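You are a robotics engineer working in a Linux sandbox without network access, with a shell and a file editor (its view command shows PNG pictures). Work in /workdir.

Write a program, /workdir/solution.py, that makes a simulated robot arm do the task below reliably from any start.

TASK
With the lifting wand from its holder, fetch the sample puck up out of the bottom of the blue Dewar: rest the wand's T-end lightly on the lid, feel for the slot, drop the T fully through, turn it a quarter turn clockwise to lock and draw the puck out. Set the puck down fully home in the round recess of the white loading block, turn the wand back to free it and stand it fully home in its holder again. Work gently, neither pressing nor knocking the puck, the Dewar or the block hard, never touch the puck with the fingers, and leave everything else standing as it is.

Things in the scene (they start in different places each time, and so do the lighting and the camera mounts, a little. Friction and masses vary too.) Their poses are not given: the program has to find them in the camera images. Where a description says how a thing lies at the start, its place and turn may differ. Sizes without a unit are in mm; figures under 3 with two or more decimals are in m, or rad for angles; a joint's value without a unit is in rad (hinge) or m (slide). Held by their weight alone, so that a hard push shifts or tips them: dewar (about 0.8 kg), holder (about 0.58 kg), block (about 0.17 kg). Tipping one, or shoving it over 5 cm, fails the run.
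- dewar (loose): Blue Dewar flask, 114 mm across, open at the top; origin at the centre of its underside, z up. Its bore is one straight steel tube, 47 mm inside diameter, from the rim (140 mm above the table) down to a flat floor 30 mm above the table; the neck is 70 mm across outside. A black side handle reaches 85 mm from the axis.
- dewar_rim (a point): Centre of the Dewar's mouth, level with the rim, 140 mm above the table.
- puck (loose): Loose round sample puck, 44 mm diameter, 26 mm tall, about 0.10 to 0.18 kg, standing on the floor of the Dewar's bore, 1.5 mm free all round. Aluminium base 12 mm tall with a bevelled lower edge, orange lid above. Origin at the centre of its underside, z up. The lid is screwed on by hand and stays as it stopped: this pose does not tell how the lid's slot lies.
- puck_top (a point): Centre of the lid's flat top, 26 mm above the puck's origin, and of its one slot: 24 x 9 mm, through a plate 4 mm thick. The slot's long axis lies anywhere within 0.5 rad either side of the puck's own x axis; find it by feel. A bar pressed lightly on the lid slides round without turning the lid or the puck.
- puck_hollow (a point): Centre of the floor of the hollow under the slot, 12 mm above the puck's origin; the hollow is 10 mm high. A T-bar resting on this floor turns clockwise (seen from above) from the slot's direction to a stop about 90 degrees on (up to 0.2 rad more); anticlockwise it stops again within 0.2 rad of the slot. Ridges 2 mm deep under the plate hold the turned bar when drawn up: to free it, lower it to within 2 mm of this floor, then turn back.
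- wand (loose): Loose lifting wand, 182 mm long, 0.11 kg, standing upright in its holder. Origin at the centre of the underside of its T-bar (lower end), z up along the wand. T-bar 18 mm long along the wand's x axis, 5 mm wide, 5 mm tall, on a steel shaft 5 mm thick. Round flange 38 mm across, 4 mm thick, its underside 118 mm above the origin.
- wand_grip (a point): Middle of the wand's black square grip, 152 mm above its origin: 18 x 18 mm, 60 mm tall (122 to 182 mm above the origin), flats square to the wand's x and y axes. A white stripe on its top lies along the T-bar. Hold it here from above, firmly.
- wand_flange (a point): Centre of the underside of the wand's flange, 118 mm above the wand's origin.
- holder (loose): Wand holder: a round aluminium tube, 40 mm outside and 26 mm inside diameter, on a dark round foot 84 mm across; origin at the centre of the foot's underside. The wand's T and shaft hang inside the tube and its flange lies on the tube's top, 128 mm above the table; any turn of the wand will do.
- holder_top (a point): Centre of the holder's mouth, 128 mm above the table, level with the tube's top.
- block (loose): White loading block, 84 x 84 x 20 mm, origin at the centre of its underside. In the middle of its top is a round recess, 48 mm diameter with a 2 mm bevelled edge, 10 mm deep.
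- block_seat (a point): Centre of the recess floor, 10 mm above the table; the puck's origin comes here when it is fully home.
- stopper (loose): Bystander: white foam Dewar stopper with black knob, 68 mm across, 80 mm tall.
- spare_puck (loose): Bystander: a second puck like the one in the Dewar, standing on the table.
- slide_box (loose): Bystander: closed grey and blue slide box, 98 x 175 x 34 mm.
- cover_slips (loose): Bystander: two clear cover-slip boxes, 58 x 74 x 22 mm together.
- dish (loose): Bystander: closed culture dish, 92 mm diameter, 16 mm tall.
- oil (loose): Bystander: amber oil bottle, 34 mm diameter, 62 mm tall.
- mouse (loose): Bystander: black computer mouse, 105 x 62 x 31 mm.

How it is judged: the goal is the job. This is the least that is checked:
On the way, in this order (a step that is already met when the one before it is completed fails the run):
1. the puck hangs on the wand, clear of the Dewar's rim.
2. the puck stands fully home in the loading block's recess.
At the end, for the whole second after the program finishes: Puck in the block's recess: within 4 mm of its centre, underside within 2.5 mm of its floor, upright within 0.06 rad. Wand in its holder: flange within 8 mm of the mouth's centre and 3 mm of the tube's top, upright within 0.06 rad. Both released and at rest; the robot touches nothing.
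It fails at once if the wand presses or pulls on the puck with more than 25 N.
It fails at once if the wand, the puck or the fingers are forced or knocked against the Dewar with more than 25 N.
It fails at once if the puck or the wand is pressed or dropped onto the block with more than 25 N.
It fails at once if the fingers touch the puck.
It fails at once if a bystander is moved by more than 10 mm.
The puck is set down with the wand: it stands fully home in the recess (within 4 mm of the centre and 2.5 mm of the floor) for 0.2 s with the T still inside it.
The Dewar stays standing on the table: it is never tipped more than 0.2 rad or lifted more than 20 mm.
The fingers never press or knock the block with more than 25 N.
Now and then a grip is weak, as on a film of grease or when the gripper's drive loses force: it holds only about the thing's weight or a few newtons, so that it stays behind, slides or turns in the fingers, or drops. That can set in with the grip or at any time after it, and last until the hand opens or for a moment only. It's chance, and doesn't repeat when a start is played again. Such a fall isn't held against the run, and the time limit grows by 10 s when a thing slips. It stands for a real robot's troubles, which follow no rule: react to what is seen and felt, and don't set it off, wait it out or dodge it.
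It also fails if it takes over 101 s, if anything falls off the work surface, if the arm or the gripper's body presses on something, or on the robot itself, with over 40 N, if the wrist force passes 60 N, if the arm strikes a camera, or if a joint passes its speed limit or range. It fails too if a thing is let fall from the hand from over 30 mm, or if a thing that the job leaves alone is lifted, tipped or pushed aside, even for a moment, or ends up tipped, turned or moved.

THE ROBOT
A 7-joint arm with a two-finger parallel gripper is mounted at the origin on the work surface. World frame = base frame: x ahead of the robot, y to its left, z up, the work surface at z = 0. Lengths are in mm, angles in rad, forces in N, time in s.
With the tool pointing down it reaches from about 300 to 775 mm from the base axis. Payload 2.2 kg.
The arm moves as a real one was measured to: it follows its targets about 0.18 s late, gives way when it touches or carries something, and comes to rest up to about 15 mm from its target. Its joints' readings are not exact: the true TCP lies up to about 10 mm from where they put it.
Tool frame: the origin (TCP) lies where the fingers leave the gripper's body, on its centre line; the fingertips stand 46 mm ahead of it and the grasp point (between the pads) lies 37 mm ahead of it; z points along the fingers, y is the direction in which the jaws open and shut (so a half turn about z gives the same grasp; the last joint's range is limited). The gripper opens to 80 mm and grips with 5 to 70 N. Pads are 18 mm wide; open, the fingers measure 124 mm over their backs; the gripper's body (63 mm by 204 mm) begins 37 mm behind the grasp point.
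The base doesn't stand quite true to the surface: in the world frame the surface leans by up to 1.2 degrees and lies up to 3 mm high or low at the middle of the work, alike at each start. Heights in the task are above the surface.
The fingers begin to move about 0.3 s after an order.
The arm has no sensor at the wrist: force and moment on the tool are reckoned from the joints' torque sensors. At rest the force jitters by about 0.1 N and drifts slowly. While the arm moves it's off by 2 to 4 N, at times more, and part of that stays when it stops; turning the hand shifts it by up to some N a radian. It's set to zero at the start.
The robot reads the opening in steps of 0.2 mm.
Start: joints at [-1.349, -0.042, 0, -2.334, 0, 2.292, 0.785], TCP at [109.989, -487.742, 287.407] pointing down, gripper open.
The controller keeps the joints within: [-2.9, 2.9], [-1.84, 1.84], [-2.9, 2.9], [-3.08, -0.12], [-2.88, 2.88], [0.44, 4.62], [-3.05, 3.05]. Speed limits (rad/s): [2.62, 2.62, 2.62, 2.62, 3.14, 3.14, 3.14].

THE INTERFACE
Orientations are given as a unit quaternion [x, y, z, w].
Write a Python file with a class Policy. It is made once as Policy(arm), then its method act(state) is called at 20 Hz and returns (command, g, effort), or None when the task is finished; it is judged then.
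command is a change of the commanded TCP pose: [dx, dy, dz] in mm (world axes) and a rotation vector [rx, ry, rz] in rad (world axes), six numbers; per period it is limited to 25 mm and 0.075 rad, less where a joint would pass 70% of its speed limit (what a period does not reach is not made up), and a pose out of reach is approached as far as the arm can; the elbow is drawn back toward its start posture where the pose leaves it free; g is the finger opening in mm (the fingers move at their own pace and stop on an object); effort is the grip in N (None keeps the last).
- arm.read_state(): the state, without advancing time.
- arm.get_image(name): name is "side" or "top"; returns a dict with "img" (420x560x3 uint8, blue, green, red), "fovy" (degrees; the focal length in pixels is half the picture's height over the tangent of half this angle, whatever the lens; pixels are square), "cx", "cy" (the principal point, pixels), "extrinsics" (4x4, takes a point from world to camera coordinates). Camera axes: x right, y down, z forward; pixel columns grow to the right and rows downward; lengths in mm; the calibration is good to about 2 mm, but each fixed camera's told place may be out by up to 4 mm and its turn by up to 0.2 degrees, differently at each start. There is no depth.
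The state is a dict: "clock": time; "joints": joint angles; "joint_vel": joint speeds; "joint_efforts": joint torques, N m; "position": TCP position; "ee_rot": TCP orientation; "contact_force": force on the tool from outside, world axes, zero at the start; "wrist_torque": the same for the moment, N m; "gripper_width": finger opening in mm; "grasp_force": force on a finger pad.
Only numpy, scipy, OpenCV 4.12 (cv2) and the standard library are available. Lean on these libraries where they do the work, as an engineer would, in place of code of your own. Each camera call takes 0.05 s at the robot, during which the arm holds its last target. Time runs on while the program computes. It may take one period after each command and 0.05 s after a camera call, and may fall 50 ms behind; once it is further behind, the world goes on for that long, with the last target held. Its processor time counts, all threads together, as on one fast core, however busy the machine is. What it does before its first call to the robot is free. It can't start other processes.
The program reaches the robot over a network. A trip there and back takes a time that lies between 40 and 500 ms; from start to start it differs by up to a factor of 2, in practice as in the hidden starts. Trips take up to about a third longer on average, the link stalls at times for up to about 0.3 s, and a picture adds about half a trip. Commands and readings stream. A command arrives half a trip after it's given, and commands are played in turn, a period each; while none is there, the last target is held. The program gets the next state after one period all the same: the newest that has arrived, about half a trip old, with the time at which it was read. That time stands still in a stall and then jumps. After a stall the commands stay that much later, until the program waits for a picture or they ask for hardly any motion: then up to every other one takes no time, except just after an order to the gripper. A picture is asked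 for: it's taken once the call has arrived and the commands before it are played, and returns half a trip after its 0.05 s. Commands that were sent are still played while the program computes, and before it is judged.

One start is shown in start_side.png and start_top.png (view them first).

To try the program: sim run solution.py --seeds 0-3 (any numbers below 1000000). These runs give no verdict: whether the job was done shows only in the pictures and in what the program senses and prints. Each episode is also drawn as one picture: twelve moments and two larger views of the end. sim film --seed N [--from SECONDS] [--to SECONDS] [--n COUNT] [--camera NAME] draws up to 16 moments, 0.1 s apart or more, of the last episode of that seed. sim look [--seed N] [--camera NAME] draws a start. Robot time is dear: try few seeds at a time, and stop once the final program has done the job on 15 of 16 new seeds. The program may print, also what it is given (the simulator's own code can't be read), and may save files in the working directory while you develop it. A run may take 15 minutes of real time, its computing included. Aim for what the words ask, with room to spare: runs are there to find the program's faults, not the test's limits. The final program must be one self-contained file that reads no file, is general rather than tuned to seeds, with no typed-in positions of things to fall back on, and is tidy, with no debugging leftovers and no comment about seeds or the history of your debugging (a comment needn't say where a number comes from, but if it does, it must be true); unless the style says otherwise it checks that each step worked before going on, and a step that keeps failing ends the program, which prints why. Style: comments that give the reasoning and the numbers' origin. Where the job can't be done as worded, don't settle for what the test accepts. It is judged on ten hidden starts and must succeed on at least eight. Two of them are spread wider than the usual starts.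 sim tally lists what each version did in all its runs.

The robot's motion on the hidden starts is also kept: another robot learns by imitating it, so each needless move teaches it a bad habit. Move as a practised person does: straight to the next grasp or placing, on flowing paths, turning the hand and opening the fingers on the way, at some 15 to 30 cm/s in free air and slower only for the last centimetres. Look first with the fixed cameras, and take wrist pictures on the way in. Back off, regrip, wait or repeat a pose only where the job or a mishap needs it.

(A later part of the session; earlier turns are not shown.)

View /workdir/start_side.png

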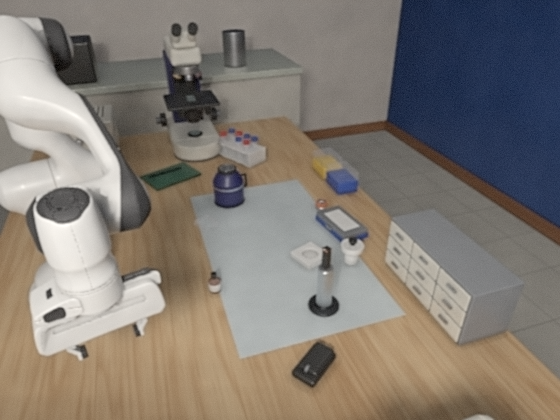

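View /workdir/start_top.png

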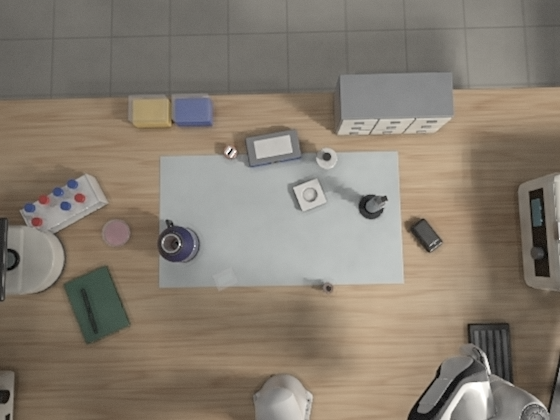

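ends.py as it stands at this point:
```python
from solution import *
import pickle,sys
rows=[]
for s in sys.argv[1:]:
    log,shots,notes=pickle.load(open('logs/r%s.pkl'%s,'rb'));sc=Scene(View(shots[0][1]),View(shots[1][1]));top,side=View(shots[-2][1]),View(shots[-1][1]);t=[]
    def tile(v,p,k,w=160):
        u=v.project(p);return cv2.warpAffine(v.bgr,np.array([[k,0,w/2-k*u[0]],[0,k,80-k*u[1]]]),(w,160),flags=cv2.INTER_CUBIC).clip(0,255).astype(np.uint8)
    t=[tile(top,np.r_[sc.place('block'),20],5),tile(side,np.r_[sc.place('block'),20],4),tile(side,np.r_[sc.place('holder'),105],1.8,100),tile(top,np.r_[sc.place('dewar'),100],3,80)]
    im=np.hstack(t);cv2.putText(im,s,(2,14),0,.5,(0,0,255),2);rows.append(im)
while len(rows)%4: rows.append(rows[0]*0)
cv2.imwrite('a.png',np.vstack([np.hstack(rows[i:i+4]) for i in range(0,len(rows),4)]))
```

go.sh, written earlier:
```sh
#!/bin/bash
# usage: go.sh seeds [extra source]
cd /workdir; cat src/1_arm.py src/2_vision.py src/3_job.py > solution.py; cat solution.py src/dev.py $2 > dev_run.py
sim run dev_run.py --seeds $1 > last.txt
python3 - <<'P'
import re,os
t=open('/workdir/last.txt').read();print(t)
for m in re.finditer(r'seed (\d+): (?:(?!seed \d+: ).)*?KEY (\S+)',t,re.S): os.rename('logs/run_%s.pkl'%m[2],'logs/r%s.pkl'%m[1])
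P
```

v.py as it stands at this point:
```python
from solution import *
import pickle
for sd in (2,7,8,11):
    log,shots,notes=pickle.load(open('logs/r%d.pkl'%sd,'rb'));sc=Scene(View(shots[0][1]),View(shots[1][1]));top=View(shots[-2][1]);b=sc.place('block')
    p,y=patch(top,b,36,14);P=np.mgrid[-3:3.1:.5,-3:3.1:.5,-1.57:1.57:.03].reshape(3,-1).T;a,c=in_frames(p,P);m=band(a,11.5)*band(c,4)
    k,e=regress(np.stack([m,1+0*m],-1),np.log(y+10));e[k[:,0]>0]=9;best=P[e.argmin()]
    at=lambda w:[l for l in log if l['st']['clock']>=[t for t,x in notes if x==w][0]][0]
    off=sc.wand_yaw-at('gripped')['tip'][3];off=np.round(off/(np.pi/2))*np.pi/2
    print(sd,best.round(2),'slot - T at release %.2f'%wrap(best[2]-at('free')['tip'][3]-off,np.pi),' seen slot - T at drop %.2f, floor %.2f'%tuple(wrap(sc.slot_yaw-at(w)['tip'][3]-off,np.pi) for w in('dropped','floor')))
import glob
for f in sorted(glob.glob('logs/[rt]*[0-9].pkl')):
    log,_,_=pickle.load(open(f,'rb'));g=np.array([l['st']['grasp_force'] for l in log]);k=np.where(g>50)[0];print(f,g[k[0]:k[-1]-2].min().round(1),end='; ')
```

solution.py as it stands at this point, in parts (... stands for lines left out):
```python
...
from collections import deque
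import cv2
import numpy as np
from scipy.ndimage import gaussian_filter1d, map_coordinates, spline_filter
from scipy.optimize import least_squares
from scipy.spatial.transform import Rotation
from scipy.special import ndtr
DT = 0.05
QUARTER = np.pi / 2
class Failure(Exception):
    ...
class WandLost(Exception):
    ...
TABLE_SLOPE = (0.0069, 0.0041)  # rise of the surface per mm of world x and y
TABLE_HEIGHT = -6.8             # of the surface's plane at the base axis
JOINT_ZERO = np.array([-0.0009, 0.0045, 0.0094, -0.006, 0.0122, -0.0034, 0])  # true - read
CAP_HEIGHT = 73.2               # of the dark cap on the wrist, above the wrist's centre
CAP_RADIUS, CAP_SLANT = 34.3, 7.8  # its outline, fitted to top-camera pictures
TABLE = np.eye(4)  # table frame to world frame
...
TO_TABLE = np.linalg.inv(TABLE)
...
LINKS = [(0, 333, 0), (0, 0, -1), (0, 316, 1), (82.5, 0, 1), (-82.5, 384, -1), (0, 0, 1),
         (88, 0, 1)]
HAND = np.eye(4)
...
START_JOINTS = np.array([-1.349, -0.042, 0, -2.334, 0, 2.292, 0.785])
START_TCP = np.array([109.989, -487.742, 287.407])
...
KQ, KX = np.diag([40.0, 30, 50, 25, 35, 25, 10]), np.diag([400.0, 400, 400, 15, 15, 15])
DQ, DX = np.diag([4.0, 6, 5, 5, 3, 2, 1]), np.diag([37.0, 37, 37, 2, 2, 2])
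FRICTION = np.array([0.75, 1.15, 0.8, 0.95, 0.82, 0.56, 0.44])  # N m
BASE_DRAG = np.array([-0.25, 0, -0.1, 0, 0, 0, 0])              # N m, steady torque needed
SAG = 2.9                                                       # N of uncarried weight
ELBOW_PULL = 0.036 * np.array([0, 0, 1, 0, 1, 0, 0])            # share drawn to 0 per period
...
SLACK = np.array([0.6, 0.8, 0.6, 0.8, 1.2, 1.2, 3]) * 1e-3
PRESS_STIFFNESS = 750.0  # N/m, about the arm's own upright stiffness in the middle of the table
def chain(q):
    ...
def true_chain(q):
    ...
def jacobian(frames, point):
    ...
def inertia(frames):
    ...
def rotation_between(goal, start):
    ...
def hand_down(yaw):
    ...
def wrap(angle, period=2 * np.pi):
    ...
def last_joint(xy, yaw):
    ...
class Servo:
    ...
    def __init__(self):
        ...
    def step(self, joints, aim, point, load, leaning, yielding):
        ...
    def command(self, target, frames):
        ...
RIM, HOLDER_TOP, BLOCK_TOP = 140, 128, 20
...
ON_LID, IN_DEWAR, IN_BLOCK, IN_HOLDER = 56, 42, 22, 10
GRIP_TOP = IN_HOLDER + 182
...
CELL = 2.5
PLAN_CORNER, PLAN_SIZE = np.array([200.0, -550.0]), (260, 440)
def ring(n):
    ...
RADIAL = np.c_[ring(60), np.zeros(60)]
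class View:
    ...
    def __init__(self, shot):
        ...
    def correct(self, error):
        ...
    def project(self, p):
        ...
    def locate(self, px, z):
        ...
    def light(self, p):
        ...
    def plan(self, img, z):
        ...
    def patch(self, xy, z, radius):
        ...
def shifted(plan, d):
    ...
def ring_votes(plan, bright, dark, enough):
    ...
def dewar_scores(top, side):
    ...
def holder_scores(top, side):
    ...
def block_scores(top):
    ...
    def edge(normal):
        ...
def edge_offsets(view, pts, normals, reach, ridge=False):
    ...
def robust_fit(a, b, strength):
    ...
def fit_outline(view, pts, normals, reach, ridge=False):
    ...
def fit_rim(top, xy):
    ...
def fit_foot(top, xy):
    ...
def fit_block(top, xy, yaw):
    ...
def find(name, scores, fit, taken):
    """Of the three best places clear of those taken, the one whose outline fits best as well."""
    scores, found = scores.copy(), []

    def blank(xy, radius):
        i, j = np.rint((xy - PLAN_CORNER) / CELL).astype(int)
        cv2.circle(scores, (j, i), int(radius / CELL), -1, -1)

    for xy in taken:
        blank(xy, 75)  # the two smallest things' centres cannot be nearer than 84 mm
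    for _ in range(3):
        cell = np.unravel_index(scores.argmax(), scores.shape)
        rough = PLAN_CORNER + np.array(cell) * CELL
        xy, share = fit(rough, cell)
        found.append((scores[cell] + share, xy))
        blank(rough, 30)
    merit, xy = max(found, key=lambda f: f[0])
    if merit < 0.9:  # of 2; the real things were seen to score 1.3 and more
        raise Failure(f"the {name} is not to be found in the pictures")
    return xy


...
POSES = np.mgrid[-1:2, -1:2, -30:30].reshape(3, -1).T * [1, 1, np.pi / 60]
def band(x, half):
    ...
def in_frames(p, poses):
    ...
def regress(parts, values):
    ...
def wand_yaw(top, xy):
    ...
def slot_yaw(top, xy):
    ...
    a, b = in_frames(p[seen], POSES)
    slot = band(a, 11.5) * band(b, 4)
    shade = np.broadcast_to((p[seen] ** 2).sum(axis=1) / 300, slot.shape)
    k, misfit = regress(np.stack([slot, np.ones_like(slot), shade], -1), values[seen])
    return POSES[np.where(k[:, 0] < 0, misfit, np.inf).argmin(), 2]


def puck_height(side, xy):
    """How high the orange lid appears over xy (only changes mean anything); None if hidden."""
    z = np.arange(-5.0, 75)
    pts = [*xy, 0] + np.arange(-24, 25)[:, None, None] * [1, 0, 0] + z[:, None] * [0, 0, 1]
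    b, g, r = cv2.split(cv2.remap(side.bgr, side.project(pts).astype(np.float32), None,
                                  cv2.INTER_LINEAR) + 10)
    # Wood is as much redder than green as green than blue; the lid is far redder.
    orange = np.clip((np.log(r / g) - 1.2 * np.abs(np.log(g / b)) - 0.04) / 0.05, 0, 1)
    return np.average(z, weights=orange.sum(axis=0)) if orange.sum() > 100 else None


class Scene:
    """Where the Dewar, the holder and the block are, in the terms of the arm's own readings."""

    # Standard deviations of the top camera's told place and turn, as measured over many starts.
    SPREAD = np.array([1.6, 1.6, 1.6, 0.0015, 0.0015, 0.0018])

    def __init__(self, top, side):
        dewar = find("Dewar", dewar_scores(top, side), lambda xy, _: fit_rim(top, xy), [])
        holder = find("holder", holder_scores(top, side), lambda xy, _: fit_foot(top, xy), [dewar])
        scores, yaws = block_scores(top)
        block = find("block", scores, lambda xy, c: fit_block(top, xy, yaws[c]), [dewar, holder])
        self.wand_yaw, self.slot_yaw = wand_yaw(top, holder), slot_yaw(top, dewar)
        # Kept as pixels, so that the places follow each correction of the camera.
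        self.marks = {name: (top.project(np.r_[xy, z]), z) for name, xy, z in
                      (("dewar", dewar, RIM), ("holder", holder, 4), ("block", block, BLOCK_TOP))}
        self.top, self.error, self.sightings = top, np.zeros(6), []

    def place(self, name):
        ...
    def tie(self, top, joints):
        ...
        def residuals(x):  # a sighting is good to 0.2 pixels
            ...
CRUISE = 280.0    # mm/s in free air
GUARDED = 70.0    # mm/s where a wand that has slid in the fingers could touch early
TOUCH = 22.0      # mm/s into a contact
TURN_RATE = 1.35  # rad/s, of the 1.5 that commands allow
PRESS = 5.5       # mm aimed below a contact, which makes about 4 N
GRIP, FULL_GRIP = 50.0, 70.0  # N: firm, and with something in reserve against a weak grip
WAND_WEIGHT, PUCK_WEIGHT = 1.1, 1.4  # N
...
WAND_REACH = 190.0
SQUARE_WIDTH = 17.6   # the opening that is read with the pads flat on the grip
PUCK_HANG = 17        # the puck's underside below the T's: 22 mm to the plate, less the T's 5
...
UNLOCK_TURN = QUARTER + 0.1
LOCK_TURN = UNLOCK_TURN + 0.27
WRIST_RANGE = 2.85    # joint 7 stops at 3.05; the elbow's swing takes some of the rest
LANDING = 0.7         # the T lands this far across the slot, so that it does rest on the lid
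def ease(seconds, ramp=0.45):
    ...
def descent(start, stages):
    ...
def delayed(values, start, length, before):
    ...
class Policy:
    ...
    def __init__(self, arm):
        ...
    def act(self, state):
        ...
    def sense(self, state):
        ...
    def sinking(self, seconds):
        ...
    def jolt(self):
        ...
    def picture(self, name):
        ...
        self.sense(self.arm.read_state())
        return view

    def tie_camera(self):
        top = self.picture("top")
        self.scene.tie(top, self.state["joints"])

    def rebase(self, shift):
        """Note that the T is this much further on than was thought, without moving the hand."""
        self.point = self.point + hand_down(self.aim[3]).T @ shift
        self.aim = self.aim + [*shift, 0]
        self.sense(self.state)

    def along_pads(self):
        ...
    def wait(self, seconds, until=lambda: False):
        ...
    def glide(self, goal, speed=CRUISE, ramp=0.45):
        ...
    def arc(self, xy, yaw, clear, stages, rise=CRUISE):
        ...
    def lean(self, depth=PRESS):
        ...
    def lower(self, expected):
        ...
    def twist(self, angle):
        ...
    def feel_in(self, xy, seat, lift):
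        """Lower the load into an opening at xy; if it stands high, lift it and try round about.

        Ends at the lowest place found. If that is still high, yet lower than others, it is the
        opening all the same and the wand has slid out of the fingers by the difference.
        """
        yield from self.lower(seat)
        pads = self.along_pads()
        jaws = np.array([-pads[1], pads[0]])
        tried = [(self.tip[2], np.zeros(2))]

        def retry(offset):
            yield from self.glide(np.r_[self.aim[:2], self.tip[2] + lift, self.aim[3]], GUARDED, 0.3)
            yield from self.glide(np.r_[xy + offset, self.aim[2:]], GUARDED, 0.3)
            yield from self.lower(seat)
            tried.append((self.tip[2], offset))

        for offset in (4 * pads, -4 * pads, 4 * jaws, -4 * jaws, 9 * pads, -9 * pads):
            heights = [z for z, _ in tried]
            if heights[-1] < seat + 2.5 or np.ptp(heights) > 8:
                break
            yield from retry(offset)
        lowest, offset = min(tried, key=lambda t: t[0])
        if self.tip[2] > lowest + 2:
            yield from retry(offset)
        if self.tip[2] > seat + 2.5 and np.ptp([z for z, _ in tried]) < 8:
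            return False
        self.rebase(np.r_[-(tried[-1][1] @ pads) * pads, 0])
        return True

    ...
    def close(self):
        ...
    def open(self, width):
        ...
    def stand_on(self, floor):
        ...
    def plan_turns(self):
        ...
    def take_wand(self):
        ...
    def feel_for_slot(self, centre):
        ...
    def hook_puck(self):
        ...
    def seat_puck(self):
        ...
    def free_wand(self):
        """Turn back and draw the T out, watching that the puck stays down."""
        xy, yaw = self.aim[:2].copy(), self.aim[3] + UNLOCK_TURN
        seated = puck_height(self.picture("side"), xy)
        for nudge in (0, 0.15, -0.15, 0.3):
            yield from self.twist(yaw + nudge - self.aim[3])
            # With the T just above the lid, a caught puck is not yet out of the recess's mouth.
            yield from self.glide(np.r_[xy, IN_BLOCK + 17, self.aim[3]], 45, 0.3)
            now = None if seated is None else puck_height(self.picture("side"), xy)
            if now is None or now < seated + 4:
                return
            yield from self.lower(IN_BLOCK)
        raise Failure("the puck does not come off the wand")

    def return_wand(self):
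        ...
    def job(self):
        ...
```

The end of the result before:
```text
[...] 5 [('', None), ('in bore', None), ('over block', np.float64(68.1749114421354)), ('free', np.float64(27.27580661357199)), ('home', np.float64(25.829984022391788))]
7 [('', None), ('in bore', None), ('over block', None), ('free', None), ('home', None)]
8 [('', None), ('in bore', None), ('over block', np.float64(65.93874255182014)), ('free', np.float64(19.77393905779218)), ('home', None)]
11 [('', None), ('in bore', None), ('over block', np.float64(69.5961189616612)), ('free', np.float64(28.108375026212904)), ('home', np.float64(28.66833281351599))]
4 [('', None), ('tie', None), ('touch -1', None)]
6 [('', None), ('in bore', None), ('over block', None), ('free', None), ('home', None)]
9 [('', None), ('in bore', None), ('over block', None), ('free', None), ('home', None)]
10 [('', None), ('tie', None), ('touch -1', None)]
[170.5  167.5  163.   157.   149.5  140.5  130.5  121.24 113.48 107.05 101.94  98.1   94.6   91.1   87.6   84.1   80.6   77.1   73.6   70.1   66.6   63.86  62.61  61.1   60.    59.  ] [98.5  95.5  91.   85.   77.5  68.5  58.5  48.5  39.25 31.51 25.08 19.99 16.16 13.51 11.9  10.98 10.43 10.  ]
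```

```bash
cd /workdir; python3 - <<'E'
s=open('src/2_vision.py').read()
a=s.index('def puck_height');b=s.index('class Scene')
s=s[:a]+'''def puck_height(side, before, xy):
    """How high the orange lid appears over xy (only changes mean anything); None if hidden."""
    z = np.arange(-5.0, 75)
    pts = [*xy, 0] + np.arange(-24, 25)[:, None, None] * [1, 0, 0] + z[:, None] * [0, 0, 1]
    px = side.project(pts).astype(np.float32)
    now, empty = (cv2.remap(np.log((v.bgr[..., 2] + 10) / (v.bgr[..., 1] + 10)), px, None,
                            cv2.INTER_LINEAR) for v in (side, before))
    # Redder than it was at the start, and than the white block is in this light.
    orange = np.clip((now - np.maximum(empty, np.median(empty)) - 0.1) / 0.05, 0, 1)
    return np.average(z, weights=orange.sum(axis=0)) if orange.sum() > 150 else None


'''+s[b:]
s=s.replace("self.top, self.error, self.sightings = top, np.zeros(6), []","self.top, self.side, self.error, self.sightings = top, side, np.zeros(6), []").replace("merit < 0.9","merit < 1.1")
open('src/2_vision.py','w').write(s)
s=open('src/3_job.py').read()
s=s.replace('puck_height(self.picture("side"), xy)','self.look_at_puck(xy)').replace("    def rebase(",'''    def look_at_puck(self, xy):
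        return puck_height(self.picture("side"), self.scene.side, xy)

    def rebase(''').replace("np.ptp(heights) > 8","np.ptp(heights) > 5").replace("in tried]) < 8","in tried]) < 5")
open('src/3_job.py','w').write(s)
s=open('src/dev.py').read().replace("(side, xy)","(side, b, xy)");open('src/dev.py','w').write(s)
E
cat src/[123]*.py > solution.py; python3 - <<'E'
import sys;sys.path.insert(0,'/workdir')
from solution import *
import pickle
for sd in (2,5,7,8,11,6,9):
    log,shots,notes=pickle.load(open('logs/r%d.pkl'%sd,'rb'));bg=View(shots[1][1]);b=Scene(View(shots[0][1]),bg).place('block')
    print(sd,[(w,puck_height(View(im),bg,b)) for n,im,st,w in shots[2:] if n=='side'])
E
./go.sh 4,6,9,10,16,21 | grep -v -E "KEY|drawn|printed"; python3 ends.py 4 6 9 10 16 21
```

View /workdir/a.png

```text
2 [('in bore', None), ('over block', np.float64(66.19730422501955)), ('free', np.float64(20.179966887174306)), ('home', np.float64(20.269284974687594))]
5 [('in bore', None), ('over block', np.float64(67.68616509323054)), ('free', np.float64(26.13833448608457)), ('home', np.float64(26.3705344877958))]
7 [('in bore', None), ('over block', np.float64(66.5173758961387)), ('free', np.float64(24.05223903154019)), ('home', np.float64(24.832933827749308))]
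8 [('in bore', None), ('over block', np.float64(64.22397261797782)), ('free', np.float64(16.89284546820351)), ('home', None)]
11 [('in bore', None), ('over block', np.float64(67.42251305735664)), ('free', np.float64(27.203183668734244)), ('home', np.float64(27.39335161517706))]
6 [('in bore', None), ('over block', None), ('free', None), ('home', None)]
9 [('in bore', None), ('over block', None), ('free', None), ('home', None)]
seed 4: ran (29.75 s, 0.26 s of it while the program computed)
  peaks (forces smoothed over 0.04 s; joint_speed as a share of its limit): {'wrist_N': 5.42, 'joint_speed': 0.45}
      6.5 close True         err [0.5 0.2] z 10.3 w 17.6 gf 50 q7 -0.33
     10.9 lower              err [-0.2  0.4] z 55.9 w 17.6 gf 50 q7 -1.73
     12.5 lower              err [ 1.  -0.3] z 42.1 w 17.6 gf 50 q7 -1.18
     12.5 feel_for_slot      err [ 1.  -0.3] z 42.1 w 17.6 gf 50 q7 -1.18
     14.2 twist              err [-0.1 -0.7] z 42.1 w 17.6 gf 50 q7 0.62
     14.2 stand_on           err [-0.1 -0.7] z 42.0 w 17.6 gf 50 q7 0.62
     18.8 lower              err [1. 0.] z 21.9 w 17.6 gf 50 q7 0.53
     18.8 feel_in True       err [1. 0.] z 21.9 w 17.6 gf 50 q7 0.53
     18.8 stand_on           err [1. 0.] z 22.0 w 17.6 gf 50 q7 0.53
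          puck height 22.3627528179256
     20.5 twist              err [0.3 0.8] z 22.0 w 17.6 gf 50 q7 -0.96
          puck height 21.386169823397076
     21.4 free_wand          err [-0.9  0.2] z 37.8 w 17.6 gf 50 q7 -1.04
     26.7 lower              err [0.9 0.3] z 9.9 w 17.6 gf 50 q7 -0.37
     27.2 open               err [ 1.2 -0.2] z 9.8 w 23.8 gf 0 q7 -0.37
    scene [717. -16.] [507. 330.] [ 693. -165.] 0.21 0.21 [-0.2 -1.2 -1.7] [-1.000e-01  0.000e+00  1.903e+02] jolt -6.3 5.8
seed 6: ran (31.08 s, 0.28 s of it while the program computed)
  peaks (forces smoothed over 0.04 s; joint_speed as a share of its limit): {'wrist_N': 4.38, 'joint_speed': 0.52}
      6.0 close True         err [0.1 0. ] z 10.4 w 17.9 gf 50 q7 -0.13
      9.8 lower              err [-0.   0.1] z 55.7 w 17.9 gf 50 q7 -1.62
     12.0 lower              err [ 1.6 -0.2] z 41.8 w 17.9 gf 50 q7 -0.79
     12.0 feel_for_slot      err [ 1.6 -0.2] z 41.8 w 17.9 gf 50 q7 -0.79
     13.9 twist              err [-1.4  0.1] z 41.8 w 17.9 gf 50 q7 1.06
     13.9 stand_on           err [-1.4  0.1] z 42.0 w 17.9 gf 50 q7 1.06
     20.0 lower              err [0.9 0.6] z 22.3 w 17.9 gf 50 q7 2.15
     20.0 feel_in True       err [0.9 0.6] z 22.3 w 17.9 gf 50 q7 2.15
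     20.0 stand_on           err [0.9 0.6] z 22.0 w 17.9 gf 50 q7 2.15
          puck height 26.843008099754723
     22.0 twist              err [0.3 0.4] z 21.8 w 17.9 gf 50 q7 0.60
          puck height 26.778889850495595
     23.0 free_wand          err [-0.3  0. ] z 36.9 w 17.9 gf 50 q7 0.51
     27.8 lower              err [0.3 0.3] z 9.8 w 17.9 gf 50 q7 -0.22
     28.3 open               err [0.6 0.7] z 9.8 w 23.1 gf 0 q7 -0.22
    scene [ 573. -204.] [600.   6.] [585. 391.] -0.58 -0.21 [-0.4 -0.5  0.3] [-1.000e-01  0.000e+00  1.905e+02] jolt -6.5 8.9
seed 9: ran (35.62 s, 0.25 s of it while the program computed)
  peaks (forces smoothed over 0.04 s; joint_speed as a share of its limit): {'wrist_N': 6.47, 'joint_speed': 0.45}
      6.5 close True         err [0.6 0.1] z 10.0 w 19.2 gf 47 q7 -0.04
     11.5 lower              err [1.  0.8] z 55.6 w 19.2 gf 47 q7 -0.98
     18.7 lower              err [-0.3  0.8] z 41.8 w 19.2 gf 47 q7 -1.44
     18.7 feel_for_slot      err [-0.3  0.8] z 41.8 w 19.2 gf 47 q7 -1.44
     20.4 twist              err [0.5 0.8] z 41.8 w 19.2 gf 47 q7 0.38
     20.4 stand_on           err [0.5 0.8] z 42.0 w 19.2 gf 47 q7 0.38
     24.9 lower              err [2.3 1.1] z 22.1 w 19.2 gf 47 q7 0.72
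     24.9 feel_in True       err [2.3 1.1] z 22.1 w 19.2 gf 47 q7 0.72
     24.9 stand_on           err [2.3 1.1] z 22.0 w 19.2 gf 47 q7 0.72
          puck height 22.614315281669423
     26.7 twist              err [-0.7  1.5] z 22.0 w 19.2 gf 47 q7 -0.83
          puck height 23.194042815126284
     27.6 free_wand          err [-1.7 -0.3] z 36.8 w 19.2 gf 47 q7 -0.88
     32.6 lower              err [ 1.1 -1. ] z 10.0 w 19.2 gf 47 q7 -0.07
     33.1 open               err [ 1.2 -0. ] z 10.0 w 26.1 gf 0 q7 -0.08
    scene [ 549. -261.] [587. 326.] [ 648. -138.] 1.41 0.58 [ 1.2  3.  -0.5] [-1.000e-01  0.000e+00  1.899e+02] jolt -4.5 10.7
seed 10: ran (31.69 s, 0.25 s of it while the program computed)
  peaks (forces smoothed over 0.04 s; joint_speed as a share of its limit): {'wrist_N': 5.58, 'joint_speed': 0.45}
      6.5 close True         err [1.1 0.4] z 10.3 w 18.1 gf 49 q7 0.64
     11.7 lower              err [0.9 1.3] z 55.7 w 18.1 gf 49 q7 -1.26
     14.0 lower              err [ 2.2 -0.8] z 41.9 w 18.1 gf 49 q7 -0.40
     14.0 feel_for_slot      err [ 2.2 -0.8] z 41.9 w 18.1 gf 49 q7 -0.40
     15.8 twist              err [-0.5 -0.4] z 41.9 w 18.1 gf 49 q7 1.45
     15.8 stand_on           err [-0.5 -0.4] z 42.0 w 18.1 gf 49 q7 1.45
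     20.7 lower              err [1.  0.2] z 22.2 w 18.1 gf 49 q7 1.98
     20.7 feel_in True       err [1.  0.2] z 22.2 w 18.1 gf 49 q7 1.98
     20.7 stand_on           err [1.  0.2] z 22.0 w 18.1 gf 49 q7 1.98
          puck height 25.015266577214895
     22.6 twist              err [-0.3  0.4] z 21.8 w 18.1 gf 49 q7 0.42
          puck height 25.03945016699535
     23.5 free_wand          err [-0.1 -0.6] z 36.8 w 18.1 gf 49 q7 0.36
     28.3 lower              err [ 1.2 -0.2] z 9.9 w 18.1 gf 49 q7 0.60
     29.0 open               err [ 0.5 -0.4] z 9.7 w 25.6 gf 0 q7 0.60
    scene [ 580. -282.] [524. 356.] [575. -31.] -0.73 -0.73 [-0.5  0.3 -0.2] [ -1.    0.  190.4] jolt -6.5 7.1
seed 16: ran (42.52 s, 0.26 s of it while the program computed)
  peaks (forces smoothed over 0.04 s; joint_speed as a share of its limit): {'wrist_N': 6.91, 'joint_speed': 0.49}
      6.4 close True         err [ 0.2 -0.6] z 10.3 w 17.6 gf 50 q7 1.05
     11.4 lower              err [ 0.7 -0.1] z 55.3 w 17.9 gf 37 q7 -1.56
     17.1 lower              err [0.7 0.4] z 40.0 w 17.9 gf 37 q7 -2.66
     17.1 feel_for_slot      err [0.7 0.4] z 40.0 w 17.9 gf 37 q7 -2.66
     18.9 twist              err [-0.6 -1. ] z 39.6 w 17.9 gf 37 q7 -0.76
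     18.9 stand_on           err [-0.6 -1. ] z 42.0 w 17.9 gf 37 q7 -0.76
     28.3 lower              err [2.3 0.3] z 23.5 w 17.9 gf 37 q7 0.17
     28.3 feel_in True       err [2.3 0.3] z 23.5 w 17.9 gf 37 q7 0.17
     28.3 stand_on           err [2.3 0.3] z 22.0 w 17.9 gf 37 q7 0.17
          puck height 22.892405400394136
     30.0 twist              err [-0.1  0.9] z 20.8 w 17.9 gf 37 q7 -1.42
          puck height 21.926827073035305
     31.1 free_wand          err [-2.  -0.8] z 36.2 w 17.9 gf 37 q7 -1.48
     39.1 lower              err [-0.2 -0.6] z 0.8 w 17.9 gf 37 q7 0.97
     39.7 open               err [-0.2  0. ] z 0.9 w 23.4 gf 0 q7 0.97
    scene [ 400. -316.] [546. 259.] [631. 102.] -1.31 -0.63 [-1.4 -1.1  1.1] [ -0.    0.  189.4] jolt -7.3 4.5
seed 21: ran (29.83 s, 0.25 s of it while the program computed)
  peaks (forces smoothed over 0.04 s; joint_speed as a share of its limit): {'wrist_N': 4.75, 'joint_speed': 0.49}
      5.8 close True         err [ 0.2 -0.3] z 9.6 w 17.6 gf 50 q7 1.14
     10.6 lower              err [0.3 0.5] z 55.7 w 17.6 gf 50 q7 -1.93
     12.3 lower              err [1.3 0. ] z 41.8 w 17.6 gf 50 q7 -1.38
     12.3 feel_for_slot      err [1.3 0. ] z 41.8 w 17.6 gf 50 q7 -1.38
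     14.0 twist              err [ 0.2 -0.6] z 41.8 w 17.6 gf 50 q7 0.48
     14.0 stand_on           err [ 0.2 -0.6] z 42.0 w 17.6 gf 50 q7 0.48
     19.2 lower              err [ 0.9 -0.3] z 22.1 w 17.6 gf 50 q7 1.19
     19.2 feel_in True       err [ 0.9 -0.3] z 22.1 w 17.6 gf 50 q7 1.19
     19.2 stand_on           err [ 0.9 -0.3] z 22.0 w 17.6 gf 50 q7 1.19
          puck height 26.524844978605437
     21.0 twist              err [-0.1  1. ] z 22.0 w 17.6 gf 50 q7 -0.39
          puck height 25.489633340902927
     22.0 free_wand          err [-0.5 -0.4] z 36.9 w 17.6 gf 50 q7 -0.43
     26.7 lower              err [ 0.4 -0.2] z 10.0 w 17.6 gf 50 q7 1.06
     27.2 open               err [1.2 0. ] z 10.0 w 21.8 gf 0 q7 1.06
    scene [ 556. -161.] [559.  42.] [594. 191.] -0.21 -1.41 [2.1 1.6 0.9] [ -0.3   0.  189.4] jolt -6.4 6.5
6 run
```

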